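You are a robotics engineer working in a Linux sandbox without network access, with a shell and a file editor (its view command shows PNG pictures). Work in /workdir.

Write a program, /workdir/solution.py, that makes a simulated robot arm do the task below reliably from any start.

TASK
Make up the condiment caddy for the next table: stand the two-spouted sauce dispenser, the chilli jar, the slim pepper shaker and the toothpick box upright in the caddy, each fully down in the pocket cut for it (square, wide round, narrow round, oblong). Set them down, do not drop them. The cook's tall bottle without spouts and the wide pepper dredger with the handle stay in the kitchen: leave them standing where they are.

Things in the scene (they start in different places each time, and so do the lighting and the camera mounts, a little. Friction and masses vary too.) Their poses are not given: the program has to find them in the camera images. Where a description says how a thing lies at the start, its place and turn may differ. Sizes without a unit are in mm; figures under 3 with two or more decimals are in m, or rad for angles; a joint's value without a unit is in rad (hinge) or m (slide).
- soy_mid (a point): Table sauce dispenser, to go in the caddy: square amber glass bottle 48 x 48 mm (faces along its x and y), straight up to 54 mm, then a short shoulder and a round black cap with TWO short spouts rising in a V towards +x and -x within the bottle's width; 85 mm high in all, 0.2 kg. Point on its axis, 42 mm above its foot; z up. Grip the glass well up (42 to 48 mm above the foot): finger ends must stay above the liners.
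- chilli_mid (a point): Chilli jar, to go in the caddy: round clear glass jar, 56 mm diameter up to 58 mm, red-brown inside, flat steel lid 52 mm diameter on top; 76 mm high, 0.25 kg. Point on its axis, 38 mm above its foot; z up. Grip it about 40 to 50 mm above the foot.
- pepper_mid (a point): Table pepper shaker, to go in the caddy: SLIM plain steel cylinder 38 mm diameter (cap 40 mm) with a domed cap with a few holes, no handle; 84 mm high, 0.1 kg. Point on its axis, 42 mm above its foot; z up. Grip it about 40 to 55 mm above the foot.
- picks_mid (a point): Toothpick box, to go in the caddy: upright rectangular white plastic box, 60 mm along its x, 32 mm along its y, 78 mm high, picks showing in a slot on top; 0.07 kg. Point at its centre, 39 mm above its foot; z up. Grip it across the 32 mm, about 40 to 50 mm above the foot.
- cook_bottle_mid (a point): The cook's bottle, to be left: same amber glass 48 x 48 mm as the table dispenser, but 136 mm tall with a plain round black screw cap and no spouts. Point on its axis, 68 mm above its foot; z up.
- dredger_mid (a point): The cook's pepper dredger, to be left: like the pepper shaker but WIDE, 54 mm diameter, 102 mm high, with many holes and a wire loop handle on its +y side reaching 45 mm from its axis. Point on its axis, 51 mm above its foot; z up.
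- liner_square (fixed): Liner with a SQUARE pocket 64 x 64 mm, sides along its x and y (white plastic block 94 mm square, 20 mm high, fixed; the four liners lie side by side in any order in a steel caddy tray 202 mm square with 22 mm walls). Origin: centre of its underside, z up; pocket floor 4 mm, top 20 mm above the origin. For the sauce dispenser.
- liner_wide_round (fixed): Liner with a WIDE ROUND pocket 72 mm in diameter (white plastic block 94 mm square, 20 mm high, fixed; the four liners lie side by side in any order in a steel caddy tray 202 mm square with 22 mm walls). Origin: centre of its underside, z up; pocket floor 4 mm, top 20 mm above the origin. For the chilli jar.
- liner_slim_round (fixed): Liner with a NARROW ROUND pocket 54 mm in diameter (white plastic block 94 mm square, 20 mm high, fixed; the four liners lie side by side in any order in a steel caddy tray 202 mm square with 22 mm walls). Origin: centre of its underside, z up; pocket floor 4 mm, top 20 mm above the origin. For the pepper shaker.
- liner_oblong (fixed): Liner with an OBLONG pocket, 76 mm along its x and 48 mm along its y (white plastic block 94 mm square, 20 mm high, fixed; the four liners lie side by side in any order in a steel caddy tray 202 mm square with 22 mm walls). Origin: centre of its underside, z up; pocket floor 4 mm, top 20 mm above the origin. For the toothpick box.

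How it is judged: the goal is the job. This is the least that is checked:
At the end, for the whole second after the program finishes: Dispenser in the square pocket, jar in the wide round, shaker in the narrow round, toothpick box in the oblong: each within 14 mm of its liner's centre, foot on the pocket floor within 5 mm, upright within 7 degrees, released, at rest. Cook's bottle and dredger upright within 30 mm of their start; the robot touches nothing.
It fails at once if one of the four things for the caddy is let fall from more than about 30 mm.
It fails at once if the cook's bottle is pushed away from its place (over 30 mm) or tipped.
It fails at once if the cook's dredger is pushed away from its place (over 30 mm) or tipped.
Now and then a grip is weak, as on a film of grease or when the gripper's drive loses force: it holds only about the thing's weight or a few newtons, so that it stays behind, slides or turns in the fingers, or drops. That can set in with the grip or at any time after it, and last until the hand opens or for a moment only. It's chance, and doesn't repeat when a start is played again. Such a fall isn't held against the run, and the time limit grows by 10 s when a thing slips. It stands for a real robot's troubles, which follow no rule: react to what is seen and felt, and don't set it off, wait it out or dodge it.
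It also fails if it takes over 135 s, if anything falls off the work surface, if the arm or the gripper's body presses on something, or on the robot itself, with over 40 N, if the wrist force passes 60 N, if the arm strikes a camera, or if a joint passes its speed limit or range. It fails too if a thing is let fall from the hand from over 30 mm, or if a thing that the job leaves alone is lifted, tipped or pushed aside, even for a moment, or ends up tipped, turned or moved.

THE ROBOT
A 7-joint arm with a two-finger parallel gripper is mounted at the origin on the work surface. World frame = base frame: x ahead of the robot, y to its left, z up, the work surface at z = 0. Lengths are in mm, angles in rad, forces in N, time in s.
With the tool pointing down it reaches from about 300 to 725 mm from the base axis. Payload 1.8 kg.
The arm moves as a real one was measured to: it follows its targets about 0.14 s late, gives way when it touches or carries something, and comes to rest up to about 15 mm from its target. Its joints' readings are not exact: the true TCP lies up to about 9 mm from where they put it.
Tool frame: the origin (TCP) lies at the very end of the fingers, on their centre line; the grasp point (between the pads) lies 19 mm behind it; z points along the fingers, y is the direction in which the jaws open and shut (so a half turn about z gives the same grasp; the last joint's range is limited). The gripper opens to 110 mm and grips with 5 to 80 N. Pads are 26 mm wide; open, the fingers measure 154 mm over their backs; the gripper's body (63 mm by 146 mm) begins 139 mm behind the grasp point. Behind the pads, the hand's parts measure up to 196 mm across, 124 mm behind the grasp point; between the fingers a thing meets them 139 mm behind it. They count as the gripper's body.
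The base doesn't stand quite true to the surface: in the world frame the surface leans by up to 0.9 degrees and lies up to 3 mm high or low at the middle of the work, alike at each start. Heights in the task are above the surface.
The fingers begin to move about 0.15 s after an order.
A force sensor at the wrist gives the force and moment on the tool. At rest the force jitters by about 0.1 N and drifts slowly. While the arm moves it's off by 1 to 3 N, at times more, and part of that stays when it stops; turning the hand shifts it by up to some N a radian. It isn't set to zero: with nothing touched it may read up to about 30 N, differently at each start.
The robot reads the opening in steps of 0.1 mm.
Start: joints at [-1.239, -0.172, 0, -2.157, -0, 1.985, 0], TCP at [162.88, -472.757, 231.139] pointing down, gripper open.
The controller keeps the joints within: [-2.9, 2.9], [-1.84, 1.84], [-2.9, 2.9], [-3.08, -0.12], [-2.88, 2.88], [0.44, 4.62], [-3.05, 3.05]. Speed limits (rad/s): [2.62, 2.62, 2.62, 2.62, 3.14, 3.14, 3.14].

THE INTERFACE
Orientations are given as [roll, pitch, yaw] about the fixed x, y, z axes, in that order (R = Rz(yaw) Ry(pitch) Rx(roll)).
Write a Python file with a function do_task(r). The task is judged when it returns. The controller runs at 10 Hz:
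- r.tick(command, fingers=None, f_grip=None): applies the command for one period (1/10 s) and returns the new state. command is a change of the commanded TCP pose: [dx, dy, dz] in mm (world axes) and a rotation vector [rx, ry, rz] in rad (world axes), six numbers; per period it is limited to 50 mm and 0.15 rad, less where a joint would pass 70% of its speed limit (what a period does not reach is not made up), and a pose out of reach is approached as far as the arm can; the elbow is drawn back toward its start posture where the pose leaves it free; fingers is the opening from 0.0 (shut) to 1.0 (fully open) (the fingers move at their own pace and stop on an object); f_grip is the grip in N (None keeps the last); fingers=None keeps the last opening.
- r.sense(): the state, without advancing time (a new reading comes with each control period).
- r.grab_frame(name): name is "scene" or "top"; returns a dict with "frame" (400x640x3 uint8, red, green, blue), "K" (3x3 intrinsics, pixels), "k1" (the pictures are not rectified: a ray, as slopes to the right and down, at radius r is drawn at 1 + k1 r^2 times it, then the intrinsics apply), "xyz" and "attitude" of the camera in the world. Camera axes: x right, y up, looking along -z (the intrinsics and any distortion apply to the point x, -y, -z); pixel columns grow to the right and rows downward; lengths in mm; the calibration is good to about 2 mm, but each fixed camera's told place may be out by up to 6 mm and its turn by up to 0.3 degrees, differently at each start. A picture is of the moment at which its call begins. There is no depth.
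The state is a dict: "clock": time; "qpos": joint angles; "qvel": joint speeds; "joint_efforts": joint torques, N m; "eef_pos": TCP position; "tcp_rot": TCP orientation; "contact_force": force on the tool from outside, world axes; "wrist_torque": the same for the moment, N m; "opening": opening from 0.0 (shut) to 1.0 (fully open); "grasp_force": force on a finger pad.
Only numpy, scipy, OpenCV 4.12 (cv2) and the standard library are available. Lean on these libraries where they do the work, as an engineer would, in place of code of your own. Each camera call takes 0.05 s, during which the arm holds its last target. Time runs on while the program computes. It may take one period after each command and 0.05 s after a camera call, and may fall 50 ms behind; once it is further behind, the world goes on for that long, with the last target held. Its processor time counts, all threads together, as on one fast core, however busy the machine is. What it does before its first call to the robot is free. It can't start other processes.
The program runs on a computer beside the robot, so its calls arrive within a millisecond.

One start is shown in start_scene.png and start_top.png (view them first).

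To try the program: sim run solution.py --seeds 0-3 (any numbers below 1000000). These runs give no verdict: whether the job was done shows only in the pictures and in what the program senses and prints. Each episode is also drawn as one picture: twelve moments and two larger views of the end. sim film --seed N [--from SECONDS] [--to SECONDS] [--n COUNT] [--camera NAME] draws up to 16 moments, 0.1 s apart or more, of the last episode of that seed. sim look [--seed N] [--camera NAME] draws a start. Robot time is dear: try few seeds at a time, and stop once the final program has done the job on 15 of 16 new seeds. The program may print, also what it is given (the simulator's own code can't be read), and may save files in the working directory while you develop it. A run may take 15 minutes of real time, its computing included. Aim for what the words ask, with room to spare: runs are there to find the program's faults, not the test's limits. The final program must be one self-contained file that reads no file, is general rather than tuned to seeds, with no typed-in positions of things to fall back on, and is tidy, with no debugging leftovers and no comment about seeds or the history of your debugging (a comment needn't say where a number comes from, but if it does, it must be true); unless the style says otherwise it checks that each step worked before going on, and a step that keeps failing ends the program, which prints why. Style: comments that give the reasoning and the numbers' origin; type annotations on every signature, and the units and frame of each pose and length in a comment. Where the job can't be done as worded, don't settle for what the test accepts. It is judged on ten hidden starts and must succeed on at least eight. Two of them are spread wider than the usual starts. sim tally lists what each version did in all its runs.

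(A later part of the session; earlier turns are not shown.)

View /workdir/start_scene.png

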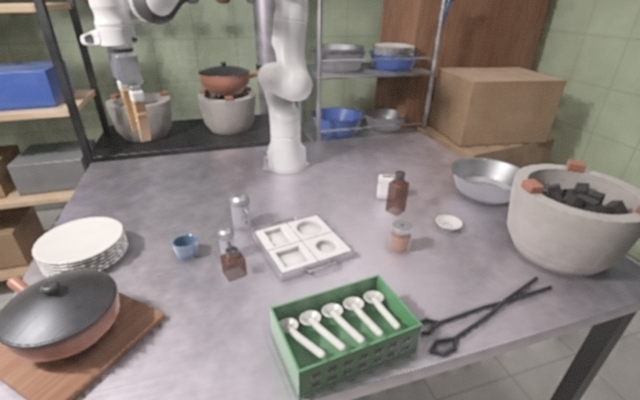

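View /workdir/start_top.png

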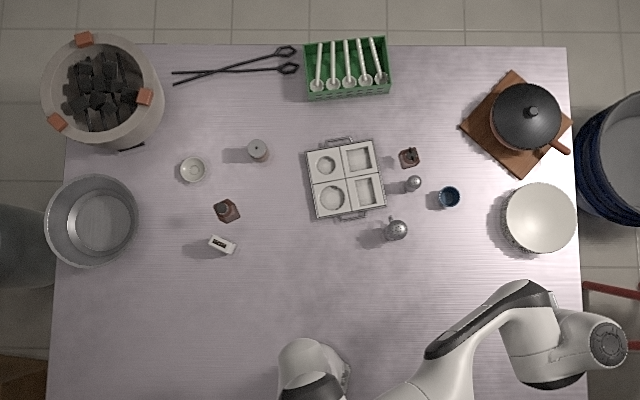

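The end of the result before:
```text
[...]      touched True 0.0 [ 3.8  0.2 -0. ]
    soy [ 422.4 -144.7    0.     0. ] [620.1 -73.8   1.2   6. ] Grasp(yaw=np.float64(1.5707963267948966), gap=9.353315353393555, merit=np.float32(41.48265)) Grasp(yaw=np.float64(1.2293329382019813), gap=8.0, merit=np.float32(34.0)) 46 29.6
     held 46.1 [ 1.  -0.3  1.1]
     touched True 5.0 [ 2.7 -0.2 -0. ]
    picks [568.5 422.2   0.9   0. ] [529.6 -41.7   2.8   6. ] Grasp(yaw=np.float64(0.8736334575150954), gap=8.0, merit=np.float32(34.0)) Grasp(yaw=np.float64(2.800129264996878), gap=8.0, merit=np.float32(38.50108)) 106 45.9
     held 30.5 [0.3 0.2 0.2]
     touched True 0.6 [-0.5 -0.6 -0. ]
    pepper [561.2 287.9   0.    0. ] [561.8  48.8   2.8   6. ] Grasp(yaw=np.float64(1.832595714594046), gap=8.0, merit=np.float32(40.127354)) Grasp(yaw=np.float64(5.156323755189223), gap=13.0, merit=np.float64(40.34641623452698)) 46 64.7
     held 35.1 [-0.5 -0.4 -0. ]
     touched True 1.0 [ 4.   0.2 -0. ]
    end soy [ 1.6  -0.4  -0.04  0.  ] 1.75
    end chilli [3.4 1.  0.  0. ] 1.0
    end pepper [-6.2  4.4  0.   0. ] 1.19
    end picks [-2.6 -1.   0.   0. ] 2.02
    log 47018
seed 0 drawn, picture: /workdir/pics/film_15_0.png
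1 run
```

```bash
cd /workdir; python3 show.py 47018 13 47 | cut -c1-150
```

View /workdir/pics/film_15_0.png

```bash
cd /workdir; cat > sight.py <<'E'
import sys,pickle,numpy as np,cv2,v as V
from scipy.spatial.transform import Rotation as Rot
rows=[]
for k in sys.argv[1:]:
    log,fr=pickle.load(open(f'data/run{k}.pkl','rb'))
    class F:
        i=0
        def grab_frame(s,n): s.i+=1;assert fr[s.i-1][0]==n;return fr[s.i-1][1]
    R=F();e=V.Eyes(R);e.look();L=[]
    for j in range(6):
        n,f,s=fr[R.i];ok=e.add_sighting(n,s);cam=e.calibration.cameras[n]
        px=e.calibration.sightings[-1][3] if ok else cam.project(s['eef_pos']);c=cam.project(s['eef_pos']);w=22;Z=7
        a=cv2.resize(cv2.getRectSubPix(f['frame'],(2*w+1,)*2,tuple(map(float,c))),None,fx=Z,fy=Z,interpolation=cv2.INTER_CUBIC)
        a=np.clip(a*(140/np.median(a)),0,255).astype(np.uint8)
        t=V.make_template(cam,V.FINGER_TIPS,Rot.from_euler('xyz',s['tcp_rot']).as_matrix(),s['eef_pos'],1)
        for p in t.pixels[np.abs(t.weights[:,:2]).sum(1)>0]: cv2.circle(a,tuple(((p+px-c-c+w+.5)*Z).astype(int)),1,(0,255,0) if ok else (255,0,0))
        cv2.putText(a,f'{k} {n} {(px-c).round(1)}',(3,14),0,.45,(255,255,0));L.append(a)
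    rows.append(np.hstack(L))
cv2.imwrite('t.png',np.vstack(rows)[...,::-1])
E
python3 sight.py 47018
```

View /workdir/t.png

```text
13.1 [507.3 185.2 190.0] [  3.6   8.7 -13.8] [0.0 0.0 0.0] F [ 1.1  3.4 -8.1] op 0.5 gf 0.0
13.2 [507.3 185.2 190.0] [  6.2   8.5 -14.3] [0.0 0.0 0.0] F [ 1.4  3.3 -7.6] op 0.5 gf 0.0
13.3 [507.3 185.2 190.0] [  8.6   7.7 -12.9] [0.0 0.0 0.0] F [ 1.0  3.6 -8.1] op 0.5 gf 0.0
13.9 [507.3 185.2 190.0] [  9.7   2.2 -12.4] [-1.3 -2.6  2.4] F [ 0.4  3.6 -8.2] op 0.5 gf 0.0
14.0 [507.9 183.1 189.9] [ 10.7   3.7 -11.2] [-0.3 -6.8  2.0] F [ 0.6  4.5 -8.6] op 9.6 gf 0.0
14.1 [509.8 176.7 189.7] [  7.9   9.4 -11.7] [  1.4 -11.6   2.0] F [ 0.5  5.1 -9.0] op 45.7 gf 0.0
14.2 [513.0 166.2 189.3] [  4.9  17.3 -10.7] [  3.0 -16.8   1.7] F [ 0.4  4.7 -8.8] op 68.6 gf 0.0
14.3 [517.5 151.4 188.8] [ 2.8 25.1 -7.7] [  4.6 -22.0   1.0] F [ 0.8  5.1 -7.7] op 71.6 gf 0.0
14.4 [523.2 132.4 188.2] [ 1.3 30.8 -3.7] [  6.0 -26.7   0.0] F [  0.6   6.0 -10.2] op 71.9 gf 0.0
14.5 [530.3 109.1 187.4] [-0.5 34.8  0.2] [  7.4 -31.2  -0.9] F [ 1.2  4.9 -7.9] op 72.1 gf 0.0
14.6 [538.6  81.7 186.4] [-2.6 37.1  2.9] [  8.3 -33.1  -1.5] F [ 1.0  4.5 -8.2] op 72.1 gf 0.0
14.7 [547.5  52.1 185.4] [-4.2 35.6  4.2] [  8.5 -32.5  -1.7] F [ 0.7  3.8 -8.1] op 72.1 gf 0.0
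14.8 [556.4  22.5 184.4] [-5.0 29.9  4.2] [  8.7 -31.4  -1.7] F [ 0.7  5.4 -9.5] op 72.1 gf 0.0
14.9 [565.4  -7.0 183.3] [-6.2 23.0  3.6] [  8.9 -30.0  -1.6] F [ 0.5  2.6 -7.8] op 72.1 gf 0.0
15.0 [574.3 -36.6 182.3] [-9.0 17.4  1.9] [  9.5 -28.9  -1.3] F [ 0.6  3.7 -8.9] op 72.1 gf 0.0
15.1 [583.3 -66.2 181.3] [-14.0  14.5  -0.6] [ 10.5 -28.3  -0.8] F [-0.4  5.0 -8.4] op 72.1 gf 0.0
15.2 [592.2 -95.7 180.3] [-19.9  14.9  -0.6] [ 11.7 -28.4  -0.8] F [ 2.6  5.8 -9.1] op 72.1 gf 0.0
15.3 [ 601.1 -125.3  179.2] [-24.5  17.8   2.1] [ 12.6 -29.0  -1.3] F [ 0.3  4.2 -9.0] op 72.1 gf 0.0
15.4 [ 610.1 -154.9  178.2] [-26.5  21.9   5.3] [ 12.3 -27.7  -1.9] F [ 3.1  4.5 -6.2] op 72.1 gf 0.0
15.5 [ 618.4 -182.3  177.3] [-24.9  23.4   7.1] [ 10.8 -24.1  -2.1] F [ 1.5  3.2 -7.4] op 72.1 gf 0.0
15.6 [ 625.4 -205.6  176.5] [-19.2  19.7   6.8] [  8.6 -19.7  -1.9] F [ 4.2  2.1 -7.4] op 72.1 gf 0.0
15.7 [ 631.2 -224.6  175.8] [-13.1  12.5   4.2] [  6.3 -14.6  -1.3] F [ 4.9  3.6 -6.8] op 72.1 gf 0.0
15.8 [ 635.6 -239.4  175.3] [-8.2  4.8  0.5] [ 4.2 -9.5 -0.4] F [ 3.5  4.3 -8.2] op 72.1 gf 0.0
15.9 [ 638.8 -249.9  174.9] [-3.9 -1.8 -3.1] [ 2.3 -4.5  0.5] F [ 2.7  3.7 -8.4] op 72.1 gf 0.0
16.0 [ 640.7 -256.3  174.7] [-0.1 -7.7 -5.6] [0.4 0.3 1.1] F [ 3.2  2.7 -7.7] op 72.1 gf 0.0
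16.1 [ 641.4 -258.4  174.6] [  3.6 -12.5  -6.5] [-1.2  4.2  2.0] F [ 3.0  3.7 -8.2] op 72.1 gf 0.0
16.2 [ 641.4 -258.4  174.6] [  6.6 -14.0  -6.1] [-2.0  4.2  1.8] F [ 2.9  3.6 -7.8] op 72.1 gf 0.0
16.3 [ 641.4 -258.4  174.6] [ 9.1 -9.9 -4.6] [-2.7  3.0  1.4] F [ 3.2  4.0 -7.5] op 72.1 gf 0.0
16.4 [ 641.4 -258.4  174.6] [11.9 -3.5 -3.7] [-3.6  1.1  1.1] F [ 1.7  4.0 -7.9] op 72.1 gf 0.0
16.5 [ 641.4 -258.4  174.6] [13.8  1.9 -3.3] [-4.2 -0.6  1.0] F [ 2.4  4.9 -8.0] op 72.1 gf 0.0
16.6 [ 641.4 -258.4  174.6] [14.6  4.5 -2.2] [-4.4 -1.3  0.6] F [ 2.8  5.0 -7.5] op 72.1 gf 0.0
16.7 [ 641.4 -258.4  174.6] [13.5  4.0 -0.4] [-4.0 -1.2  0.1] F [ 2.8  5.0 -7.7] op 72.1 gf 0.0
16.8 [ 641.4 -258.4  174.6] [10.1  2.6  1.1] [-2.0 -0.5 -1.6] F [ 3.2  4.7 -7.6] op 72.1 gf 0.0
16.9 [ 641.4 -258.4  173.2] [5.5 1.5 3.4] [-1.1 -0.3 -4.7] F [ 2.3  4.1 -7.7] op 72.1 gf 0.0
17.0 [ 641.4 -258.4  169.0] [0.9 1.3 7.4] [-0.2 -0.3 -7.9] F [ 2.2  4.0 -6.2] op 72.1 gf 0.0
17.1 [ 641.4 -258.4  162.0] [-1.8  1.2 12.0] [  0.4  -0.2 -11.2] F [ 3.0  5.3 -6.4] op 72.1 gf 0.0
17.2 [ 641.4 -258.4  152.2] [-2.6  1.0 15.9] [  0.5  -0.2 -14.4] F [ 2.7  3.9 -6.8] op 72.1 gf 0.0
17.3 [ 641.4 -258.4  139.6] [-3.1  1.3 19.1] [  0.6  -0.3 -17.0] F [ 2.4  4.2 -7.9] op 72.1 gf 0.0
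17.4 [ 641.4 -258.4  124.7] [-4.4  2.2 22.2] [  0.9  -0.4 -15.0] F [ 2.1  4.2 -9.0] op 72.1 gf 0.0
17.5 [ 641.4 -258.4  112.1] [-5.7  3.0 20.7] [  1.1  -0.6 -12.2] F [ 2.5  5.9 -9.1] op 72.1 gf 0.0
17.6 [ 641.4 -258.4  102.3] [-6.6  3.5 15.2] [ 1.3 -0.7 -8.7] F [ 3.4  5.9 -8.9] op 72.1 gf 0.0
17.7 [ 641.4 -258.4   95.2] [-6.9  3.5  7.7] [ 1.4 -0.7 -4.8] F [ 1.5  4.3 -8.5] op 72.1 gf 0.0
17.8 [ 641.4 -258.4   91.0] [-6.4  3.1  0.4] [ 1.3 -0.6 -0.9] F [ 2.8  4.9 -8.2] op 72.1 gf 0.0
17.9 [ 641.4 -258.4   89.6] [-5.6  2.5 -5.6] [ 1.7 -0.8  2.0] F [ 2.5  4.8 -8.1] op 72.1 gf 0.0
18.0 [ 641.4 -258.4   89.6] [-5.0  2.1 -8.7] [ 1.5 -0.6  2.6] F [ 2.1  4.7 -7.6] op 72.1 gf 0.0
18.1 [ 641.4 -258.4   89.6] [-4.6  1.9 -8.6] [ 1.4 -0.6  2.6] F [ 1.5  4.5 -7.7] op 72.1 gf 0.0
18.2 [ 641.4 -258.4   89.6] [-3.2  1.2 -7.1] [ 1.0 -0.4  2.1] F [ 1.6  3.9 -8.4] op 72.1 gf 0.0
18.3 [ 641.4 -258.4   89.6] [-0.9  0.3 -4.9] [ 0.3 -0.1  1.5] F [ 2.3  4.4 -7.2] op 72.1 gf 0.0
18.4 [ 641.4 -258.4   89.6] [ 1.4 -0.6 -2.4] [-0.4  0.2  0.7] F [ 2.1  4.9 -7.5] op 72.1 gf 0.0
18.5 [ 641.4 -258.4   89.6] [ 2.8 -1.1 -0.5] [-0.8  0.3  0.2] F [ 2.3  4.6 -7.3] op 72.1 gf 0.0
18.6 [ 641.4 -258.4   89.6] [ 2.8 -1.1  0.7] [-0.8  0.3 -0.2] F [ 2.1  4.8 -7.6] op 72.1 gf 0.0
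18.7 [ 641.4 -258.4   89.6] [ 2.1 -0.8  1.3] [-0.6  0.2 -0.4] F [ 2.3  4.5 -7.3] op 72.1 gf 0.0
18.8 [ 641.4 -258.4   89.6] [ 1.2 -0.5  1.4] [-0.2  0.1 -1.2] F [ 2.1  4.9 -8.1] op 72.1 gf 0.0
18.9 [ 641.4 -258.4   88.7] [ 0.5 -0.2  2.2] [-0.1  0.0 -3.1] F [ 2.7  4.4 -7.7] op 72.1 gf 0.0
19.0 [ 641.4 -258.4   85.9] [ 0.1 -0.1  4.9] [-0.0  0.0 -5.3] F [ 2.3  4.3 -7.4] op 72.1 gf 0.0
19.1 [ 641.4 -258.4   81.2] [0.0 0.0 9.1] [-0.0 -0.0 -7.7] F [ 2.1  4.1 -6.9] op 72.1 gf 0.0
19.2 [ 641.4 -258.4   74.7] [-0.8  0.3 13.4] [  0.2  -0.1 -10.2] F [ 1.2  4.9 -6.8] op 72.1 gf 0.0
19.3 [ 641.4 -258.4   66.3] [-1.7  0.6 16.7] [  0.3  -0.1 -10.8] F [ 2.3  4.1 -8.6] op 72.1 gf 0.0
19.4 [ 641.4 -258.4   57.6] [-1.0  0.2 17.1] [  0.2  -0.0 -10.9] F [ 2.1  5.2 -7.8] op 72.1 gf 0.0
19.5 [ 641.4 -258.4   49.0] [-0.1 -0.4 14.7] [  0.0   0.1 -10.2] F [ 2.3  4.1 -7.3] op 72.1 gf 0.0
19.6 [ 641.4 -258.4   40.6] [ 0.4 -0.7 10.8] [-0.1  0.1 -7.5] F [ 2.4  5.4 -8.1] op 72.1 gf 0.0
19.7 [ 641.4 -258.4   34.1] [ 0.4 -0.8  5.5] [-0.1  0.2 -4.9] F [ 1.6  4.5 -8.1] op 72.1 gf 0.0
19.8 [ 641.4 -258.4   29.4] [ 0.2 -0.8  0.4] [-0.0  0.2 -2.2] F [ 1.9  4.1 -9.0] op 72.1 gf 0.0
19.9 [ 641.4 -258.4   26.6] [ 0.0 -0.6 -3.4] [-0.0  0.1  0.1] F [ 2.2  4.5 -8.2] op 72.1 gf 0.0
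20.0 [ 641.4 -258.4   25.6] [ 0.1 -0.5 -5.7] [-0.0  0.1  1.9] F [ 2.1  4.6 -7.4] op 72.1 gf 0.0
20.1 [ 641.4 -258.4   25.6] [ 0.3 -0.4 -6.2] [-0.1  0.1  1.9] F [ 2.4  4.3 -7.4] op 72.1 gf 0.0
20.2 [ 641.4 -258.4   25.6] [ 1.0 -0.6 -6.1] [-0.3  0.2  1.8] F [ 2.3  4.6 -7.5] op 72.1 gf 0.0
20.3 [ 641.4 -258.4   25.6] [ 1.4 -0.8 -6.0] [-0.4  0.2  1.8] F [ 2.5  4.5 -7.8] op 72.1 gf 0.0
20.4 [ 641.4 -258.4   25.6] [ 1.5 -0.8 -5.8] [-0.5  0.3  1.7] F [ 2.5  5.0 -7.7] op 72.1 gf 0.0
20.5 [ 641.4 -258.4   25.6] [ 1.9 -1.0 -5.0] [-0.6  0.3  1.5] F [ 2.4  4.6 -7.5] op 72.1 gf 0.0
20.6 [ 641.4 -258.4   25.6] [ 2.6 -1.2 -3.4] [-0.8  0.3  1.0] F [ 2.6  4.1 -7.9] op 72.1 gf 0.0
20.7 [ 641.4 -258.4   25.6] [ 3.4 -1.4 -1.6] [-1.0  0.4  0.5] F [ 1.9  4.5 -8.2] op 72.1 gf 0.0
20.8 [ 641.4 -258.4   25.6] [ 4.1 -1.6  0.1] [-1.2  0.5 -0.0] F [ 2.4  4.5 -7.5] op 72.1 gf 0.0
20.9 [ 641.4 -258.4   25.6] [ 4.5 -1.8  1.1] [-1.3  0.5 -0.3] F [ 2.2  4.2 -7.7] op 72.1 gf 0.0
21.0 [ 641.4 -258.4   25.6] [ 4.5 -1.7  1.4] [-1.3  0.5 -0.4] F [ 2.1  4.5 -7.6] op 72.1 gf 0.0
21.1 [ 641.4 -258.4   25.6] [ 3.7 -1.4  1.0] [-1.1  0.4 -0.3] F [ 2.4  5.0 -7.5] op 72.1 gf 0.0
21.2 [ 641.4 -258.4   25.6] [ 2.5 -0.9  0.3] [-0.7  0.3 -0.1] F [ 2.8  4.5 -7.5] op 72.1 gf 0.0
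21.3 [ 641.4 -258.4   25.6] [ 1.3 -0.5 -0.3] [-0.4  0.2  0.1] F [ 2.5  4.6 -7.6] op 72.1 gf 0.0
21.4 [ 641.4 -258.4   25.6] [ 0.4 -0.2 -0.6] [0.0 0.0 0.0] F [ 2.4  4.7 -7.4] op 72.1 gf 0.0
21.5 [ 641.4 -258.4   25.6] [-0.1  0.0 -0.6] [0.0 0.0 0.0] F [ 2.3  4.7 -7.6] op 67.9 gf 0.0
21.6 [ 641.4 -258.4   25.6] [-0.3  0.1 -0.4] [0.0 0.0 0.0] F [ 2.5  4.9 -7.8] op 61.5 gf 0.0
21.7 [ 641.4 -258.4   25.6] [-0.4  0.2 -0.3] [0.0 0.0 0.0] F [ 1.5  4.9 -8.0] op 55.0 gf 2.6
21.8 [ 641.4 -258.4   25.6] [-0.5  0.3 -0.2] [0.0 0.0 0.0] F [ 3.0  4.8 -7.9] op 53.2 gf 29.9
21.9 [ 641.4 -258.4   25.6] [-0.6  0.4 -0.2] [0.0 0.0 0.0] F [ 2.8  4.8 -7.8] op 53.2 gf 29.9
22.0 [ 641.4 -258.4   25.6] [-0.6  0.4 -0.2] [ 0.1 -0.1  1.5] F [ 2.8  4.7 -8.3] op 53.2 gf 29.9
22.1 [ 641.4 -258.4   27.1] [-0.6  0.4 -1.6] [ 0.1 -0.1  4.4] F [ 3.1  4.8 -9.6] op 53.1 gf 29.9
22.2 [ 641.4 -258.4   31.4] [-0.6  0.4 -5.8] [ 0.1 -0.1  7.7] F [  2.2   4.7 -10.3] op 53.1 gf 29.9
22.3 [ 641.4 -258.4   38.5] [ -1.6   0.8 -12.3] [ 0.3 -0.2 11.5] F [  2.7   5.1 -11.2] op 53.1 gf 29.9
22.4 [ 641.4 -258.4   48.6] [ -2.7   1.2 -18.9] [ 0.5 -0.2 12.4] F [  2.0   5.2 -11.2] op 53.1 gf 29.9
22.5 [ 641.4 -258.4   58.6] [ -3.7   1.7 -21.2] [ 0.7 -0.3 10.0] F [  2.1   5.2 -10.8] op 53.1 gf 29.9
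22.6 [ 641.4 -258.4   65.7] [ -4.5   2.2 -16.6] [ 0.9 -0.4  6.6] F [ 1.1  4.2 -9.4] op 53.1 gf 29.9
22.7 [ 641.4 -258.4   70.0] [-4.8  2.5 -7.9] [ 1.0 -0.5  2.4] F [ 1.9  4.7 -7.9] op 53.1 gf 29.9
22.8 [ 641.4 -258.4   71.5] [-4.6  2.5  1.6] [ 1.0  1.5 -0.5] F [ 3.0  4.9 -9.3] op 53.1 gf 29.9
22.9 [ 641.5 -256.4   71.5] [-4.2  0.4  7.9] [ 1.1  5.5 -1.6] F [ 2.0  4.6 -9.9] op 53.1 gf 29.9
23.0 [ 641.7 -250.5   71.5] [-3.9 -4.8  9.2] [ 1.1 10.0 -1.8] F [ 1.8  3.4 -9.6] op 53.1 gf 29.9
23.1 [ 642.1 -240.7   71.5] [ -3.4 -11.4   9.0] [ 1.2 14.7 -1.7] F [ 1.7  4.2 -9.1] op 53.1 gf 29.9
23.2 [ 642.6 -226.9   71.6] [ -1.9 -18.0   8.1] [ 1.0 19.4 -1.6] F [ 1.2  3.5 -9.3] op 53.1 gf 29.9
23.3 [ 643.3 -209.3   71.7] [ -0.8 -23.5   5.6] [ 0.9 23.8 -1.0] F [ 2.8  3.8 -9.5] op 53.1 gf 29.9
23.4 [ 644.2 -187.7   71.7] [  1.0 -28.4   1.7] [ 0.7 28.2 -0.3] F [  1.7   4.3 -10.2] op 53.1 gf 29.9
23.5 [ 645.2 -162.1   71.8] [  3.3 -32.2  -2.1] [ 0.3 30.4  0.5] F [  3.6   5.0 -11.0] op 53.1 gf 29.9
23.6 [ 646.3 -134.6   72.0] [  4.9 -32.4  -4.4] [-0.1 30.1  1.0] F [  1.4   5.5 -12.1] op 53.1 gf 29.9
23.7 [ 647.3 -107.1   72.1] [  5.4 -28.4  -4.7] [-0.2 29.3  1.0] F [ 1.6  5.6 -9.4] op 53.1 gf 29.9
23.8 [648.4 -79.6  72.2] [  4.5 -22.9  -3.2] [-0.1 26.3  0.7] F [ 3.5  5.3 -8.7] op 53.1 gf 29.9
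23.9 [649.4 -54.1  72.3] [  2.6 -16.5  -1.0] [ 0.2 21.3  0.3] F [ 4.2  4.5 -9.5] op 53.1 gf 29.9
24.0 [650.3 -32.5  72.4] [ 0.0 -9.5  1.0] [ 0.6 16.5 -0.1] F [ -0.4   6.8 -10.3] op 53.1 gf 29.9
24.1 [651.0 -14.8  72.4] [-2.4 -3.5  2.2] [ 0.9 12.0 -0.4] F [ 1.3  5.9 -9.1] op 53.1 gf 29.9
24.2 [651.5  -1.1  72.5] [-4.1  0.8  2.4] [ 1.1  7.7 -0.5] F [ 3.1  5.4 -9.5] op 53.1 gf 29.9
24.3 [651.9   8.8  72.5] [-5.0  3.5  2.0] [ 1.2  3.8 -0.4] F [ 1.2  4.4 -8.9] op 53.1 gf 29.9
24.4 [652.1  14.7  72.6] [-5.4  5.3  1.8] [ 1.1  0.1 -0.4] F [ 0.7  4.3 -9.8] op 53.1 gf 29.9
24.5 [652.2  16.6  72.6] [-5.4  7.7  1.9] [ 1.1 -1.8 -1.4] F [ 1.2  4.9 -9.7] op 53.1 gf 29.9
24.6 [652.2  16.6  71.6] [-5.3  8.8  2.8] [ 1.1 -1.8 -3.4] F [  1.4   5.2 -10.0] op 53.1 gf 29.9
24.7 [652.2  16.6  68.6] [-5.0  6.6  5.6] [ 1.0 -1.3 -4.7] F [ 0.5  3.7 -9.6] op 53.1 gf 29.9
24.8 [652.2  16.6  64.6] [-4.6  2.8  9.2] [ 0.9 -0.6 -4.3] F [ 2.3  4.4 -9.9] op 53.1 gf 29.9
24.9 [652.2  16.6  61.6] [-4.0 -0.7 10.4] [ 0.8  0.1 -2.7] F [  1.5   4.7 -10.3] op 53.1 gf 29.9
25.0 [652.2  16.6  60.6] [-3.5 -3.1  8.0] [ 1.1  0.9 -2.2] F [  1.5   3.9 -10.6] op 53.1 gf 29.9
25.1 [652.2  16.6  60.6] [-3.2 -4.4  3.8] [ 1.0  1.3 -1.1] F [ 1.3  3.7 -9.9] op 53.1 gf 29.9
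25.2 [652.2  16.6  60.6] [-3.2 -4.8 -0.1] [1.0 1.4 0.0] F [ 1.8  3.4 -9.9] op 53.1 gf 29.9
25.3 [652.2  16.6  60.6] [-3.4 -4.5 -2.7] [1.0 1.3 0.8] F [  0.8   4.3 -10.1] op 53.1 gf 29.9
25.4 [652.2  16.6  60.6] [-3.6 -3.3 -3.9] [1.1 1.0 1.2] F [  1.2   4.4 -10.3] op 53.1 gf 29.9
25.5 [652.2  16.6  60.6] [-3.5 -2.0 -3.8] [1.0 0.6 1.1] F [  1.6   4.1 -10.2] op 53.1 gf 29.9
25.6 [652.2  16.6  60.6] [-2.6 -0.9 -3.1] [0.8 0.3 0.9] F [  1.1   4.5 -10.2] op 53.1 gf 29.9
25.7 [652.2  16.6  60.6] [-1.2 -0.2 -1.9] [0.4 0.1 0.6] F [ 1.2  4.6 -9.4] op 53.1 gf 29.9
25.8 [652.2  16.6  60.6] [ 0.3  0.2 -0.7] [-0.1 -0.1  0.2] F [ 1.4  4.2 -9.6] op 53.1 gf 29.9
25.9 [652.2  16.6  60.6] [1.5 0.3 0.3] [-0.5 -0.1 -0.1] F [  1.5   4.2 -10.0] op 53.1 gf 29.9
26.0 [652.2  16.6  60.6] [2.2 0.2 0.8] [-0.7 -0.0 -0.2] F [ 1.3  4.1 -9.7] op 53.1 gf 29.9
26.1 [652.2  16.6  60.6] [2.4 0.1 0.9] [-0.7 -0.0 -0.3] F [  1.8   4.2 -10.3] op 53.1 gf 29.9
26.2 [652.2  16.6  60.6] [1.8 0.0 0.8] [-0.5 -0.0 -0.2] F [ 1.0  4.2 -9.8] op 53.1 gf 29.9
26.3 [652.2  16.6  60.6] [ 1.0 -0.0  0.6] [0.0 0.0 0.0] F [  1.4   4.1 -10.2] op 53.1 gf 29.9
26.4 [652.2  16.6  60.6] [0.4 0.0 0.4] [0.0 0.0 0.0] F [  1.4   4.2 -10.1] op 53.1 gf 29.9
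26.5 [652.2  16.6  60.6] [0.2 0.1 0.3] [-0.1 -0.0 -3.0] F [ 1.5  4.5 -9.9] op 53.1 gf 29.9
26.6 [652.2  16.6  57.6] [0.2 0.1 3.1] [-0.0 -0.0 -3.1] F [ 1.4  4.7 -9.7] op 53.1 gf 29.9
26.7 [652.2  16.6  54.6] [-0.3  0.1  5.0] [ 0.1 -0.0 -3.4] F [ 1.1  4.1 -9.8] op 53.1 gf 29.9
26.8 [652.2  16.6  51.6] [-1.3  0.1  5.7] [ 0.4 -0.0 -3.5] F [-0.0  4.3 -9.7] op 53.1 gf 29.9
26.9 [652.2  16.6  48.6] [-2.6  0.0  5.4] [ 0.8 -0.0 -3.5] F [ 1.1  4.7 -9.8] op 53.1 gf 29.9
27.0 [652.2  16.6  45.6] [-3.0  0.0  4.9] [ 0.9 -0.0 -3.4] F [ 1.1  4.0 -9.3] op 53.1 gf 29.9
27.1 [652.2  16.6  42.6] [-2.1  0.1  4.3] [ 0.6 -0.0 -3.3] F [  1.7   4.0 -10.1] op 53.1 gf 29.9
27.2 [652.2  16.6  39.6] [-0.8  0.3  3.7] [ 0.2 -0.1 -3.2] F [  1.4   4.6 -10.1] op 53.1 gf 29.9
27.3 [652.2  16.6  36.6] [0.5 0.4 3.3] [-0.2 -0.1 -3.2] F [ 1.6  5.0 -9.9] op 53.1 gf 29.9
27.4 [652.2  16.6  33.6] [1.6 0.4 3.1] [-0.5 -0.1 -3.1] F [ 1.3  4.4 -9.8] op 53.1 gf 29.9
27.5 [652.2  16.6  30.6] [2.4 0.3 3.1] [-0.7 -0.1 -3.1] F [ 0.7  4.5 -5.7] op 53.1 gf 30.0
27.6 [652.2  16.6  27.6] [3.3 0.3 5.1] [-1.0 -0.1 -1.4] F [ 0.5  4.6 -6.3] op 53.1 gf 30.0
27.7 [652.2  16.6  26.6] [3.7 0.2 6.1] [0.0 0.0 6.1] F [ 0.5  4.4 -5.8] op 53.1 gf 30.0
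27.8 [652.2  16.6  32.6] [ 3.8  0.2 -0.0] [0.0 0.0 0.0] F [ 0.4  4.5 -5.1] op 53.1 gf 30.0
27.9 [652.2  16.6  32.6] [ 3.8  0.3 -0.0] [0.0 0.0 0.0] F [ 1.2  4.1 -8.0] op 58.8 gf 0.0
28.0 [652.2  16.6  32.6] [ 3.9  0.2 -0.0] [0.0 0.0 0.0] F [ 1.3  4.3 -7.6] op 67.9 gf 0.0
28.1 [652.2  16.6  32.6] [4.1 0.2 0.0] [0.0 0.0 0.0] F [ 1.4  4.6 -7.7] op 77.5 gf 0.0
28.2 [652.2  16.6  32.6] [4.1 0.2 0.0] [0.0 0.0 0.0] F [ 1.2  4.3 -7.7] op 81.4 gf 0.0
28.3 [652.2  16.6  32.6] [ 4.2  0.1 -0.0] [-0.8 -0.0  1.5] F [ 1.2  4.6 -7.5] op 82.0 gf 0.0
28.4 [652.2  16.6  34.1] [ 4.2  0.2 -1.5] [-0.8 -0.0  4.5] F [ 1.2  4.3 -7.6] op 82.0 gf 0.0
28.5 [652.2  16.6  38.5] [ 4.1  0.2 -5.9] [-0.8 -0.0  7.9] F [ 1.2  4.1 -8.4] op 82.0 gf 0.0
28.6 [652.2  16.6  45.8] [  4.4   0.3 -12.7] [-0.9 -0.1 11.7] F [ 1.3  4.3 -8.8] op 82.0 gf 0.0
28.7 [652.2  16.6  56.0] [  5.4   0.2 -19.6] [-1.1 -0.0 15.6] F [ 0.3  4.7 -8.3] op 82.0 gf 0.0
28.8 [652.2  16.6  69.1] [  5.5   0.0 -24.7] [-1.1 -0.0 19.2] F [ 0.8  2.7 -9.3] op 82.0 gf 0.0
28.9 [652.2  16.6  85.2] [  4.9  -0.3 -27.1] [-1.0  0.1 22.2] F [ 1.9  5.5 -7.8] op 82.0 gf 0.0
29.0 [652.2  16.6 104.2] [  4.3  -0.5 -27.3] [-0.9  0.1 21.8] F [ 2.0  4.7 -7.7] op 82.0 gf 0.0
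29.1 [652.2  16.6 123.2] [  3.5  -0.7 -23.8] [-0.7  0.1 18.2] F [ 3.1  3.6 -6.9] op 82.0 gf 0.0
29.2 [652.2  16.6 139.2] [  2.6  -0.7 -16.0] [-0.5  0.1 14.1] F [ 1.0  2.8 -7.5] op 82.0 gf 0.0
< truncated lines 158-178 >
....3   4.5   0.1] [ 1.9 -1.6 -0.0] F [ 1.7  4.1 -7.3] op 66.7 gf 0.0
31.4 [ 422.4 -144.7  175.0] [-16.3   2.0  -0.6] [ 5.2 -0.4  0.2] F [ 2.3  4.0 -7.4] op 66.7 gf 0.0
31.5 [ 422.4 -144.7  175.0] [-16.3   0.3  -0.6] [ 4.9 -0.1  0.2] F [ 2.8  4.4 -7.0] op 66.7 gf 0.0
31.6 [ 422.4 -144.7  175.0] [-14.7   0.8  -0.2] [ 4.4 -0.3  0.1] F [ 2.2  5.0 -7.6] op 66.7 gf 0.0
31.7 [ 422.4 -144.7  175.0] [-12.9   2.5   0.3] [ 3.9 -0.8 -0.1] F [ 2.3  5.5 -7.4] op 66.7 gf 0.0
31.8 [ 422.4 -144.7  175.0] [-10.6   3.8   1.0] [ 2.1 -0.8 -1.5] F [ 2.6  5.0 -7.6] op 66.7 gf 0.0
31.9 [ 422.4 -144.7  173.8] [-7.0  3.9  2.9] [ 1.4 -0.8 -4.2] F [ 2.6  4.4 -7.6] op 66.7 gf 0.0
32.0 [ 422.4 -144.7  170.0] [-3.9  3.5  6.0] [ 0.8 -0.7 -7.0] F [ 3.1  5.4 -7.2] op 66.7 gf 0.0
32.1 [ 422.4 -144.7  163.6] [-2.0  2.5  9.4] [ 0.4 -0.5 -9.9] F [ 1.8  4.9 -6.4] op 66.7 gf 0.0
32.2 [ 422.4 -144.7  154.8] [-0.5  1.1 12.8] [  0.1  -0.2 -12.7] F [ 2.6  4.8 -7.9] op 66.7 gf 0.0
32.3 [ 422.4 -144.7  143.4] [ 1.4 -0.8 16.8] [ -0.3   0.2 -14.5] F [ 3.5  3.6 -7.9] op 66.7 gf 0.0
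32.4 [ 422.4 -144.7  130.7] [ 3.9 -2.9 19.8] [ -0.8   0.6 -13.6] F [ 2.1  4.6 -6.1] op 66.7 gf 0.0
32.5 [ 422.4 -144.7  119.3] [ 5.3 -4.3 18.2] [ -1.1   0.9 -10.9] F [ 2.7  4.5 -6.9] op 66.7 gf 0.0
32.6 [ 422.4 -144.7  110.4] [ 4.8 -4.7 12.3] [-1.0  0.9 -7.5] F [ 2.9  4.0 -7.7] op 66.7 gf 0.0
32.7 [ 422.4 -144.7  104.1] [ 3.2 -4.5  5.0] [-0.6  0.9 -3.9] F [ 3.2  5.0 -7.8] op 66.7 gf 0.0
32.8 [ 422.4 -144.7  100.3] [ 1.4 -4.1 -1.6] [-0.3  0.8 -0.4] F [ 2.8  4.2 -8.4] op 66.7 gf 0.0
32.9 [ 422.4 -144.7   99.0] [ 0.1 -3.8 -6.4] [-0.0  1.1  2.2] F [ 2.3  4.6 -8.1] op 66.7 gf 0.0
33.0 [ 422.4 -144.7   99.0] [-0.6 -3.7 -8.3] [0.2 1.1 2.5] F [ 2.7  4.5 -7.7] op 66.7 gf 0.0
33.1 [ 422.4 -144.7   99.0] [-0.2 -3.8 -8.3] [0.1 1.1 2.5] F [ 3.2  4.8 -7.9] op 66.7 gf 0.0
33.2 [ 422.4 -144.7   99.0] [ 0.3 -3.3 -8.2] [-0.1  1.0  2.5] F [ 3.3  4.7 -8.1] op 66.7 gf 0.0
33.3 [ 422.4 -144.7   99.0] [ 0.7 -2.6 -7.9] [-0.2  0.8  2.4] F [ 3.2  4.3 -7.5] op 66.7 gf 0.0
33.4 [ 422.4 -144.7   99.0] [ 1.7 -2.0 -6.5] [-0.5  0.6  2.0] F [ 2.8  4.4 -7.6] op 66.7 gf 0.0
33.5 [ 422.4 -144.7   99.0] [ 3.0 -1.7 -4.3] [-0.9  0.5  1.3] F [ 2.5  4.1 -7.3] op 66.7 gf 0.0
33.6 [ 422.4 -144.7   99.0] [ 4.4 -1.7 -1.8] [-1.3  0.5  0.5] F [ 3.3  4.5 -7.6] op 66.7 gf 0.0
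33.7 [ 422.4 -144.7   99.0] [ 5.0 -1.6  0.4] [-1.5  0.5 -0.1] F [ 2.8  4.2 -8.1] op 66.7 gf 0.0
33.8 [ 422.4 -144.7   99.0] [ 4.5 -1.3  1.8] [-1.3  0.4 -0.5] F [ 3.4  4.3 -7.5] op 66.7 gf 0.0
33.9 [ 422.4 -144.7   99.0] [ 3.4 -1.0  2.4] [-1.0  0.3 -0.7] F [ 2.9  4.4 -7.4] op 66.7 gf 0.0
34.0 [ 422.4 -144.7   99.0] [ 2.2 -0.6  2.2] [-0.7  0.2 -0.6] F [ 3.1  4.3 -7.0] op 66.7 gf 0.0
34.1 [ 422.4 -144.7   99.0] [ 1.0 -0.2  1.4] [-0.2  0.0 -1.1] F [ 3.0  4.1 -7.6] op 66.7 gf 0.0
34.2 [ 422.4 -144.7   98.2] [-0.0  0.1  1.4] [ 0.0 -0.0 -2.6] F [ 2.9  4.3 -7.7] op 66.7 gf 0.0
34.3 [ 422.4 -144.7   95.8] [-1.0  0.5  3.1] [ 0.2 -0.1 -4.4] F [ 3.2  4.6 -7.6] op 66.7 gf 0.0
34.4 [ 422.4 -144.7   91.7] [-2.4  1.0  6.1] [ 0.5 -0.2 -6.4] F [ 2.7  4.3 -7.5] op 66.7 gf 0.0
34.5 [ 422.4 -144.7   86.0] [-4.1  1.7 10.0] [ 0.8 -0.3 -8.5] F [ 2.3  5.4 -6.6] op 66.7 gf 0.0
34.6 [ 422.4 -144.7   78.6] [-5.0  2.2 14.5] [ 1.0 -0.4 -9.9] F [ 2.3  4.7 -6.9] op 66.7 gf 0.0
34.7 [ 422.4 -144.7   70.6] [-5.4  2.5 17.8] [  1.1  -0.5 -10.5] F [ 2.7  4.7 -6.0] op 66.7 gf 0.0
34.8 [ 422.4 -144.7   62.5] [-5.6  2.7 18.5] [  1.1  -0.5 -10.6] F [ 2.2  5.5 -7.1] op 66.7 gf 0.0
34.9 [ 422.4 -144.7   54.5] [-5.4  2.7 16.9] [  1.1  -0.5 -10.3] F [ 2.2  4.4 -7.9] op 66.7 gf 0.0
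35.0 [ 422.4 -144.7   46.4] [-4.8  2.4 14.1] [ 1.0 -0.5 -9.0] F [ 3.2  4.7 -8.4] op 66.7 gf 0.0
35.1 [ 422.4 -144.7   39.1] [-3.9  1.9 10.4] [ 0.8 -0.4 -6.8] F [ 4.0  2.8 -7.6] op 66.7 gf 0.0
35.2 [ 422.4 -144.7   33.4] [-3.2  1.5  5.6] [ 0.6 -0.3 -4.4] F [ 2.8  4.0 -7.2] op 66.7 gf 0.0
35.3 [ 422.4 -144.7   29.3] [-3.0  1.2  0.7] [ 0.6 -0.2 -2.0] F [ 3.1  4.5 -6.8] op 66.7 gf 0.0
35.4 [ 422.4 -144.7   26.8] [-3.1  1.1 -3.4] [ 0.6 -0.2  0.2] F [ 2.3  3.9 -8.2] op 66.7 gf 0.0
35.5 [ 422.4 -144.7   26.0] [-3.2  1.0 -6.4] [ 1.0 -0.3  2.1] F [ 2.6  4.3 -7.8] op 66.7 gf 0.0
35.6 [ 422.4 -144.7   26.0] [-3.2  1.0 -7.4] [ 1.0 -0.3  2.2] F [ 2.9  4.4 -7.6] op 66.7 gf 0.0
35.7 [ 422.4 -144.7   26.0] [-2.6  0.8 -7.1] [ 0.8 -0.2  2.1] F [ 2.3  4.6 -8.1] op 66.7 gf 0.0
35.8 [ 422.4 -144.7   26.0] [-1.3  0.3 -6.3] [ 0.4 -0.1  1.9] F [ 2.6  5.2 -7.9] op 66.7 gf 0.0
35.9 [ 422.4 -144.7   26.0] [ 0.5 -0.3 -5.2] [-0.1  0.1  1.6] F [ 2.6  4.6 -7.5] op 66.7 gf 0.0
36.0 [ 422.4 -144.7   26.0] [ 2.2 -0.9 -4.2] [-0.7  0.3  1.3] F [ 2.8  4.7 -7.3] op 66.7 gf 0.0
36.1 [ 422.4 -144.7   26.0] [ 3.4 -1.4 -3.4] [-1.0  0.4  1.0] F [ 2.6  4.6 -7.7] op 66.7 gf 0.0
36.2 [ 422.4 -144.7   26.0] [ 4.0 -1.6 -3.0] [-1.2  0.5  0.9] F [ 2.5  4.4 -7.8] op 66.7 gf 0.0
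36.3 [ 422.4 -144.7   26.0] [ 3.7 -1.5 -2.9] [-1.1  0.4  0.9] F [ 2.7  4.3 -7.8] op 66.7 gf 0.0
36.4 [ 422.4 -144.7   26.0] [ 2.9 -1.2 -2.9] [-0.9  0.4  0.9] F [ 2.4  4.5 -7.9] op 66.7 gf 0.0
36.5 [ 422.4 -144.7   26.0] [ 2.1 -0.8 -2.5] [-0.6  0.3  0.7] F [ 2.9  4.4 -7.9] op 66.7 gf 0.0
36.6 [ 422.4 -144.7   26.0] [ 1.6 -0.6 -1.6] [-0.5  0.2  0.5] F [ 2.8  4.3 -8.1] op 66.7 gf 0.0
36.7 [ 422.4 -144.7   26.0] [ 1.4 -0.5 -0.5] [-0.4  0.1  0.2] F [ 2.4  4.7 -7.8] op 66.7 gf 0.0
36.8 [ 422.4 -144.7   26.0] [ 1.4 -0.5  0.5] [-0.4  0.1 -0.1] F [ 2.6  4.3 -7.5] op 66.7 gf 0.0
36.9 [ 422.4 -144.7   26.0] [ 1.5 -0.5  1.1] [-0.4  0.1 -0.3] F [ 3.1  4.6 -7.6] op 66.7 gf 0.0
37.0 [ 422.4 -144.7   26.0] [ 1.6 -0.5  1.4] [-0.5  0.1 -0.4] F [ 2.9  4.4 -7.8] op 66.7 gf 0.0
37.1 [ 422.4 -144.7   26.0] [ 1.6 -0.5  1.4] [-0.5  0.1 -0.4] F [ 2.7  4.5 -7.5] op 66.7 gf 0.0
37.2 [ 422.4 -144.7   26.0] [ 1.6 -0.5  1.4] [-0.5  0.1 -0.4] F [ 2.7  4.6 -7.8] op 66.7 gf 0.0
37.3 [ 422.4 -144.7   26.0] [ 1.6 -0.5  1.4] [-0.5  0.1 -0.4] F [ 2.8  4.6 -7.7] op 66.7 gf 0.0
37.4 [ 422.4 -144.7   26.0] [ 1.6 -0.5  1.4] [-0.5  0.1 -0.4] F [ 2.8  4.5 -7.6] op 66.7 gf 0.0
37.5 [ 422.4 -144.7   26.0] [ 1.6 -0.5  1.4] [0.0 0.0 0.0] F [ 2.9  4.2 -7.8] op 66.7 gf 0.0
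37.6 [ 422.4 -144.7   26.0] [ 1.4 -0.4  1.3] [0.0 0.0 0.0] F [ 2.7  4.4 -7.8] op 62.1 gf 0.0
37.7 [ 422.4 -144.7   26.0] [ 1.2 -0.3  1.2] [0.0 0.0 0.0] F [ 2.5  4.4 -7.6] op 55.0 gf 0.0
37.8 [ 422.4 -144.7   26.0] [ 1.0 -0.3  1.1] [0.0 0.0 0.0] F [ 2.9  4.5 -7.6] op 47.3 gf 5.8
37.9 [ 422.4 -144.7   26.0] [ 1.0 -0.3  1.1] [0.0 0.0 0.0] F [ 2.6  4.5 -6.8] op 46.1 gf 29.9
38.0 [ 422.4 -144.7   26.0] [ 1.0 -0.3  1.1] [0.0 0.0 0.0] F [ 2.6  4.5 -7.0] op 46.1 gf 29.9
38.1 [ 422.4 -144.7   26.0] [ 1.0 -0.3  1.1] [-0.2  0.1  1.3] F [ 2.6  4.4 -7.3] op 46.1 gf 29.9
38.2 [ 422.4 -144.7   27.5] [ 1.0 -0.3 -0.4] [-0.2  0.1  4.3] F [ 2.9  4.0 -8.6] op 46.1 gf 29.9
38.3 [ 422.4 -144.7   31.9] [ 1.0 -0.2 -4.7] [-0.2  0.0  7.7] F [ 2.9  4.1 -9.4] op 46.1 gf 29.9
38.4 [ 422.4 -144.7   39.3] [ -0.3   0.2 -11.6] [ 0.1 -0.0 11.6] F [ 3.3  4.0 -9.8] op 46.1 gf 29.9
38.5 [ 422.4 -144.7   49.6] [ -2.1   0.8 -18.8] [ 0.4 -0.2 12.6] F [  2.4   4.1 -10.0] op 46.1 gf 29.9
38.6 [ 422.4 -144.7   59.9] [ -3.7   1.5 -21.8] [ 0.7 -0.3 10.3] F [  2.1   5.4 -10.2] op 46.1 gf 29.9
38.7 [ 422.4 -144.7   67.2] [ -4.3   1.9 -17.9] [ 0.9 -0.4  7.0] F [ 2.6  5.4 -9.2] op 46.1 gf 29.9
38.8 [ 422.4 -144.7   71.6] [-3.4  1.8 -9.4] [ 0.7 -0.4  2.7] F [ 2.7  4.6 -8.2] op 46.1 gf 29.9
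38.9 [ 422.4 -144.7   73.1] [-2.2  1.6  0.3] [ 2.2  0.3 -0.3] F [ 3.2  4.7 -8.8] op 46.1 gf 29.9
39.0 [ 424.2 -144.0   73.1] [-3.0  0.8  7.1] [ 5.6  1.6 -1.4] F [ 3.2  4.4 -9.9] op 46.1 gf 29.9
39.1 [ 429.5 -142.1   73.1] [-7.3 -0.9  9.3] [ 9.5  3.1 -1.8] F [ 1.9  4.6 -9.7] op 46.1 gf 29.9
39.2 [ 438.3 -139.0   73.1] [-14.6  -2.9   9.9] [14.0  4.6 -2.0] F [ 0.5  4.9 -9.7] op 46.1 gf 29.9
39.3 [ 450.6 -134.5   73.2] [-22.5  -5.3  10.9] [18.7  6.1 -2.2] F [ 0.9  5.4 -8.8] op 46.1 gf 29.9
39.4 [ 466.5 -128.9   73.2] [-29.0  -7.9  11.7] [23.0  7.7 -2.3] F [ 0.2  4.3 -8.1] op 46.1 gf 29.9
39.5 [ 485.9 -121.9   73.2] [-33.8 -10.6  11.8] [27.0  9.4 -2.3] F [  1.2   3.4 -10.7] op 46.1 gf 29.9
39.6 [ 508.9 -113.7   73.3] [-36.9 -12.7  11.1] [28.9 10.2 -2.2] F [ 3.9  5.8 -9.7] op 46.1 gf 29.9
39.7 [ 533.6 -104.8   73.3] [-37.0 -12.9   9.6] [26.9  9.6 -1.9] F [ 2.3  2.9 -9.9] op 46.1 gf 29.9
39.8 [556.5 -96.6  73.3] [-32.1 -10.3   7.5] [22.6  7.9 -1.5] F [ 2.7  3.9 -9.2] op 46.1 gf 29.9
39.9 [575.9 -89.6  73.4] [-23.2  -5.6   4.6] [17.8  5.8 -0.9] F [ 4.9  4.6 -9.8] op 45.6 gf 30.1
40.0 [591.8 -84.0  73.4] [-13.2  -0.7   1.0] [12.8  3.8 -0.2] F [ 2.5  5.8 -9.9] op 45.6 gf 30.0
40.1 [604.2 -79.5  73.4] [-4.2  3.4 -2.9] [7.9 1.9 0.6] F [ 3.7  4.3 -9.9] op 45.6 gf 30.0
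40.2 [613.0 -76.4  73.4] [ 3.4  6.0 -6.0] [3.4 0.3 1.2] F [ 3.2  4.5 -8.9] op 45.6 gf 30.0
40.3 [618.3 -74.5  73.5] [ 9.5  7.0 -7.8] [-0.9 -1.0  1.6] F [ 4.0  4.4 -9.7] op 45.6 gf 30.0
40.4 [620.1 -73.8  73.5] [14.4  6.8 -8.1] [-3.1 -1.4  0.1] F [ 3.6  4.5 -9.5] op 45.6 gf 30.0
40.5 [620.1 -73.8  72.0] [17.0  5.4 -5.7] [-3.4 -1.1 -3.1] F [ 3.2  4.3 -9.5] op 45.6 gf 30.0
40.6 [620.1 -73.8  67.5] [17.0  3.3 -1.0] [-3.4 -0.7 -3.7] F [ 3.5  3.9 -8.6] op 45.6 gf 30.0
40.7 [620.1 -73.8  63.0] [16.4  1.0  3.2] [-3.3 -0.2 -1.5] F [ 3.3  3.8 -8.7] op 45.6 gf 30.0
40.8 [620.1 -73.8  61.5] [14.0 -0.4  2.8] [-4.2  0.1 -0.5] F [ 2.6  4.2 -8.8] op 45.6 gf 30.0
40.9 [620.1 -73.8  61.5] [11.2 -1.0 -0.5] [-3.3  0.3  0.2] F [ 2.9  4.1 -9.4] op 45.6 gf 30.0
41.0 [620.1 -73.8  61.5] [ 9.1 -0.9 -4.4] [-2.7  0.3  1.3] F [ 2.9  4.3 -9.5] op 45.6 gf 30.0
41.1 [620.1 -73.8  61.5] [ 6.8 -0.5 -7.1] [-2.1  0.2  2.1] F [ 2.8  4.6 -9.9] op 45.6 gf 30.0
41.2 [620.1 -73.8  61.5] [ 4.3 -0.0 -7.5] [-1.3  0.0  2.2] F [ 3.3  4.0 -9.6] op 45.6 gf 30.0
41.3 [620.1 -73.8  61.5] [ 1.8  0.4 -5.6] [-0.5 -0.1  1.7] F [ 3.1  4.6 -9.5] op 45.6 gf 30.0
41.4 [620.1 -73.8  61.5] [-0.2  0.5 -2.3] [ 0.1 -0.1  0.7] F [  3.1   4.2 -10.0] op 45.6 gf 30.0
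41.5 [620.1 -73.8  61.5] [-1.7  0.2  0.9] [ 0.5 -0.1 -0.3] F [ 2.8  4.1 -8.9] op 45.6 gf 30.0
41.6 [620.1 -73.8  61.5] [-2.5 -0.3  3.2] [ 0.7  0.1 -1.0] F [ 2.8  4.2 -9.0] op 45.6 gf 30.0
41.7 [620.1 -73.8  61.5] [-2.9 -0.8  3.9] [ 0.9  0.2 -1.2] F [ 3.2  4.4 -9.3] op 45.6 gf 30.0
41.8 [620.1 -73.8  61.5] [-3.1 -1.2  3.6] [ 0.9  0.3 -1.1] F [ 2.7  4.2 -9.5] op 45.6 gf 30.0
41.9 [620.1 -73.8  61.5] [-3.4 -1.4  3.2] [ 1.0  0.4 -1.0] F [ 3.1  4.1 -9.6] op 45.6 gf 30.0
42.0 [620.1 -73.8  61.5] [-3.6 -1.4  3.1] [ 1.1  0.4 -0.9] F [ 3.3  4.3 -9.6] op 45.6 gf 30.0
42.1 [620.1 -73.8  61.5] [-3.6 -1.3  3.1] [ 1.1  0.4 -0.9] F [ 3.1  4.3 -9.5] op 45.6 gf 30.0
42.2 [620.1 -73.8  61.5] [-3.6 -1.1  3.1] [ 1.1  0.3 -0.9] F [ 3.3  4.4 -9.5] op 45.6 gf 30.0
42.3 [620.1 -73.8  61.5] [-3.5 -1.0  3.1] [ 1.1  0.3 -0.9] F [ 3.2  4.0 -9.3] op 45.6 gf 30.0
42.4 [620.1 -73.8  61.5] [-3.6 -1.0  2.9] [ 1.1  0.3 -0.9] F [ 2.9  4.1 -8.9] op 45.6 gf 30.0
42.5 [620.1 -73.8  61.5] [-3.7 -1.0  2.3] [ 1.1  0.3 -0.7] F [ 2.7  4.1 -9.3] op 45.6 gf 30.0
42.6 [620.1 -73.8  61.5] [-3.7 -1.1  1.2] [ 1.1  0.3 -0.4] F [ 3.2  3.9 -9.4] op 45.6 gf 30.0
42.7 [620.1 -73.8  61.5] [-3.7 -1.2  0.0] [ 1.1  0.4 -0.0] F [ 3.3  4.1 -9.4] op 45.6 gf 30.0
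42.8 [620.1 -73.8  61.5] [-3.7 -1.3 -1.1] [0.0 0.0 0.0] F [ 3.3  4.5 -9.2] op 45.6 gf 30.0
42.9 [620.1 -73.8  61.5] [-3.7 -1.3 -1.7] [0.0 0.0 0.0] F [ 3.0  4.5 -9.5] op 45.6 gf 30.0
43.0 [620.1 -73.8  61.5] [-3.8 -1.4 -2.0] [ 1.1  0.4 -2.7] F [ 2.9  4.5 -9.1] op 45.6 gf 30.0
43.1 [620.1 -73.8  58.5] [-3.7 -1.4  1.0] [ 1.1  0.4 -2.8] F [ 3.0  4.7 -9.1] op 45.6 gf 30.0
43.2 [620.1 -73.8  55.5] [-3.2 -1.3  3.2] [ 1.0  0.4 -3.2] F [ 2.6  4.4 -8.8] op 45.6 gf 30.0
43.3 [620.1 -73.8  52.5] [-2.5 -0.9  4.2] [ 0.7  0.3 -3.3] F [ 2.6  4.2 -9.1] op 45.6 gf 30.0
43.4 [620.1 -73.8  49.5] [-1.7 -0.5  4.1] [ 0.5  0.1 -3.3] F [ 3.0  4.0 -9.5] op 45.6 gf 30.0
43.5 [620.1 -73.8  46.5] [-0.9 -0.1  3.4] [ 0.3  0.0 -3.2] F [ 3.0  4.4 -9.6] op 45.6 gf 30.0
43.6 [620.1 -73.8  43.5] [-0.3  0.0  2.6] [ 0.1 -0.0 -3.1] F [ 3.6  3.9 -9.1] op 45.6 gf 30.0
43.7 [620.1 -73.8  40.5] [0.2 0.1 2.0] [-0.1 -0.0 -3.0] F [ 2.8  4.3 -9.3] op 45.6 gf 30.0
43.8 [620.1 -73.8  37.5] [0.6 0.1 1.7] [-0.2 -0.0 -2.9] F [ 2.8  4.2 -7.9] op 45.6 gf 30.0
43.9 [620.1 -73.8  34.5] [ 1.5 -0.0  4.2] [-0.5  0.0 -3.3] F [ 2.3  4.2 -5.7] op 45.6 gf 30.0
44.0 [620.1 -73.8  31.5] [ 2.2 -0.2  7.0] [0.0 0.0 7.0] F [ 2.4  4.1 -5.9] op 45.6 gf 30.0
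44.1 [620.1 -73.8  38.4] [ 2.7 -0.2 -0.0] [0.0 0.0 0.0] F [ 2.7  4.3 -7.3] op 45.6 gf 30.0
44.2 [620.1 -73.8  38.4] [ 2.8 -0.2  0.1] [0.0 0.0 0.0] F [ 3.1  4.0 -7.5] op 49.5 gf 0.0
44.3 [620.1 -73.8  38.4] [ 2.8 -0.2  0.1] [0.0 0.0 0.0] F [ 2.8  4.2 -7.7] op 55.3 gf 0.0
44.4 [620.1 -73.8  38.4] [ 2.8 -0.3  0.1] [0.0 0.0 0.0] F [ 2.9  4.4 -7.8] op 61.3 gf 0.0
44.5 [620.1 -73.8  38.4] [ 2.8 -0.3  0.1] [0.0 0.0 0.0] F [ 2.9  4.0 -7.8] op 63.6 gf 0.0
44.6 [620.1 -73.8  38.4] [ 2.8 -0.2  0.1] [-0.6  0.0  1.4] F [ 2.9  4.1 -7.8] op 64.0 gf 0.0
44.7 [620.1 -73.8  39.8] [ 2.8 -0.2 -1.3] [-0.6  0.0  4.3] F [ 2.6  4.1 -8.4] op 64.0 gf 0.0
44.8 [620.1 -73.8  44.0] [ 3.2 -0.3 -5.2] [-0.6  0.1  7.4] F [ 2.6  4.7 -8.5] op 64.0 gf 0.0
44.9 [620.1 -73.8  51.0] [  4.8  -0.5 -10.9] [-1.0  0.1 11.0] F [ 3.4  4.4 -9.3] op 64.0 gf 0.0
45.0 [620.1 -73.8  60.8] [  6.5  -0.8 -17.8] [-1.3  0.2 14.8] F [ 3.7  4.0 -7.8] op 64.0 gf 0.0
45.1 [620.1 -73.8  73.4] [  7.5  -1.1 -24.1] [-1.5  0.2 18.4] F [ 2.0  3.5 -8.0] op 64.0 gf 0.0
45.2 [620.1 -73.8  88.7] [  7.7  -1.3 -28.1] [-1.5  0.3 21.6] F [ 2.2  3.1 -8.0] op 64.0 gf 0.0
45.3 [620.1 -73.8 106.9] [  7.3  -1.5 -29.3] [-1.5  0.3 21.5] F [ 3.9  5.1 -8.5] op 64.0 gf 0.0
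45.4 [620.1 -73.8 125.1] [  6.4  -1.5 -26.0] [-1.3  0.3 18.0] F [ 2.6  3.6 -8.5] op 64.0 gf 0.0
45.5 [620.1 -73.8 140.4] [  5.2  -1.3 -17.9] [-1.0  0.3 14.0] F [ 2.5  2.3 -8.1] op 64.0 gf 0.0
45.6 [620.1 -73.8 153.0] [ 3.6 -1.0 -8.3] [-0.7  0.2  9.7] F [ 3.1  5.1 -7.2] op 64.0 gf 0.0
45.7 [620.1 -73.8 162.8] [ 2.0 -0.7 -0.1] [-0.4  0.1  5.6] F [ 2.5  4.7 -7.3] op 64.0 gf 0.0
45.8 [620.1 -73.8 169.8] [ 0.6 -0.3  5.2] [-0.1  0.1  2.2] F [ 3.0  4.0 -6.9] op 64.0 gf 0.0
45.9 [620.1 -73.8 174.0] [-0.2 -0.2  7.8] [ 0.0  0.0 -0.8] F [ 3.3  4.3 -7.8] op 64.0 gf 0.0
46.0 [620.1 -73.8 175.4] [-0.4 -0.1  8.7] [-0.1  1.6 -1.9] F [ 3.3  4.0 -8.0] op 64.0 gf 0.0
46.1 [619.9 -72.3 175.4] [-0.7 -1.5  8.7] [-0.3  4.7 -1.7] F [ 3.1  4.3 -7.6] op 55.9 gf 0.0
46.2 [619.4 -67.7 175.4] [-0.5 -5.3  8.6] [-0.6  8.1 -1.7] F [ 3.0  3.1 -7.2] op 49.0 gf 0.0
46.3 [618.6 -60.0 175.4] [  0.5 -10.4   8.6] [-1.1 11.8 -1.7] F [ 2.4  3.5 -9.5] op 48.2 gf 0.0
46.4 [617.5 -49.2 175.5] [  2.0 -15.3   8.2] [-1.7 15.4 -1.6] F [ 4.6  5.0 -8.7] op 48.0 gf 0.0
46.5 [616.1 -35.3 175.5] [  3.1 -18.7   6.8] [-2.2 18.7 -1.3] F [ 2.6  5.0 -8.0] op 48.0 gf 0.0
46.6 [614.3 -18.4 175.6] [  3.9 -20.4   4.5] [-2.6 21.7 -0.8] F [ 3.6  3.9 -7.7] op 48.0 gf 0.0
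46.7 [612.2   1.6 175.7] [  4.3 -20.9   1.8] [-2.8 22.9 -0.3] F [ 0.3  4.6 -6.5] op 48.0 gf 0.0
46.8 [610.0  23.2 175.7] [  4.8 -19.6  -0.5] [-2.9 22.5  0.2] F [ 2.8  5.9 -8.0] op 48.0 gf 0.0
46.9 [607.7  44.8 175.8] [  5.4 -16.1  -2.4] [-3.0 21.8  0.6] F [ 2.6  6.0 -9.4] op 48.0 gf 0.0
```

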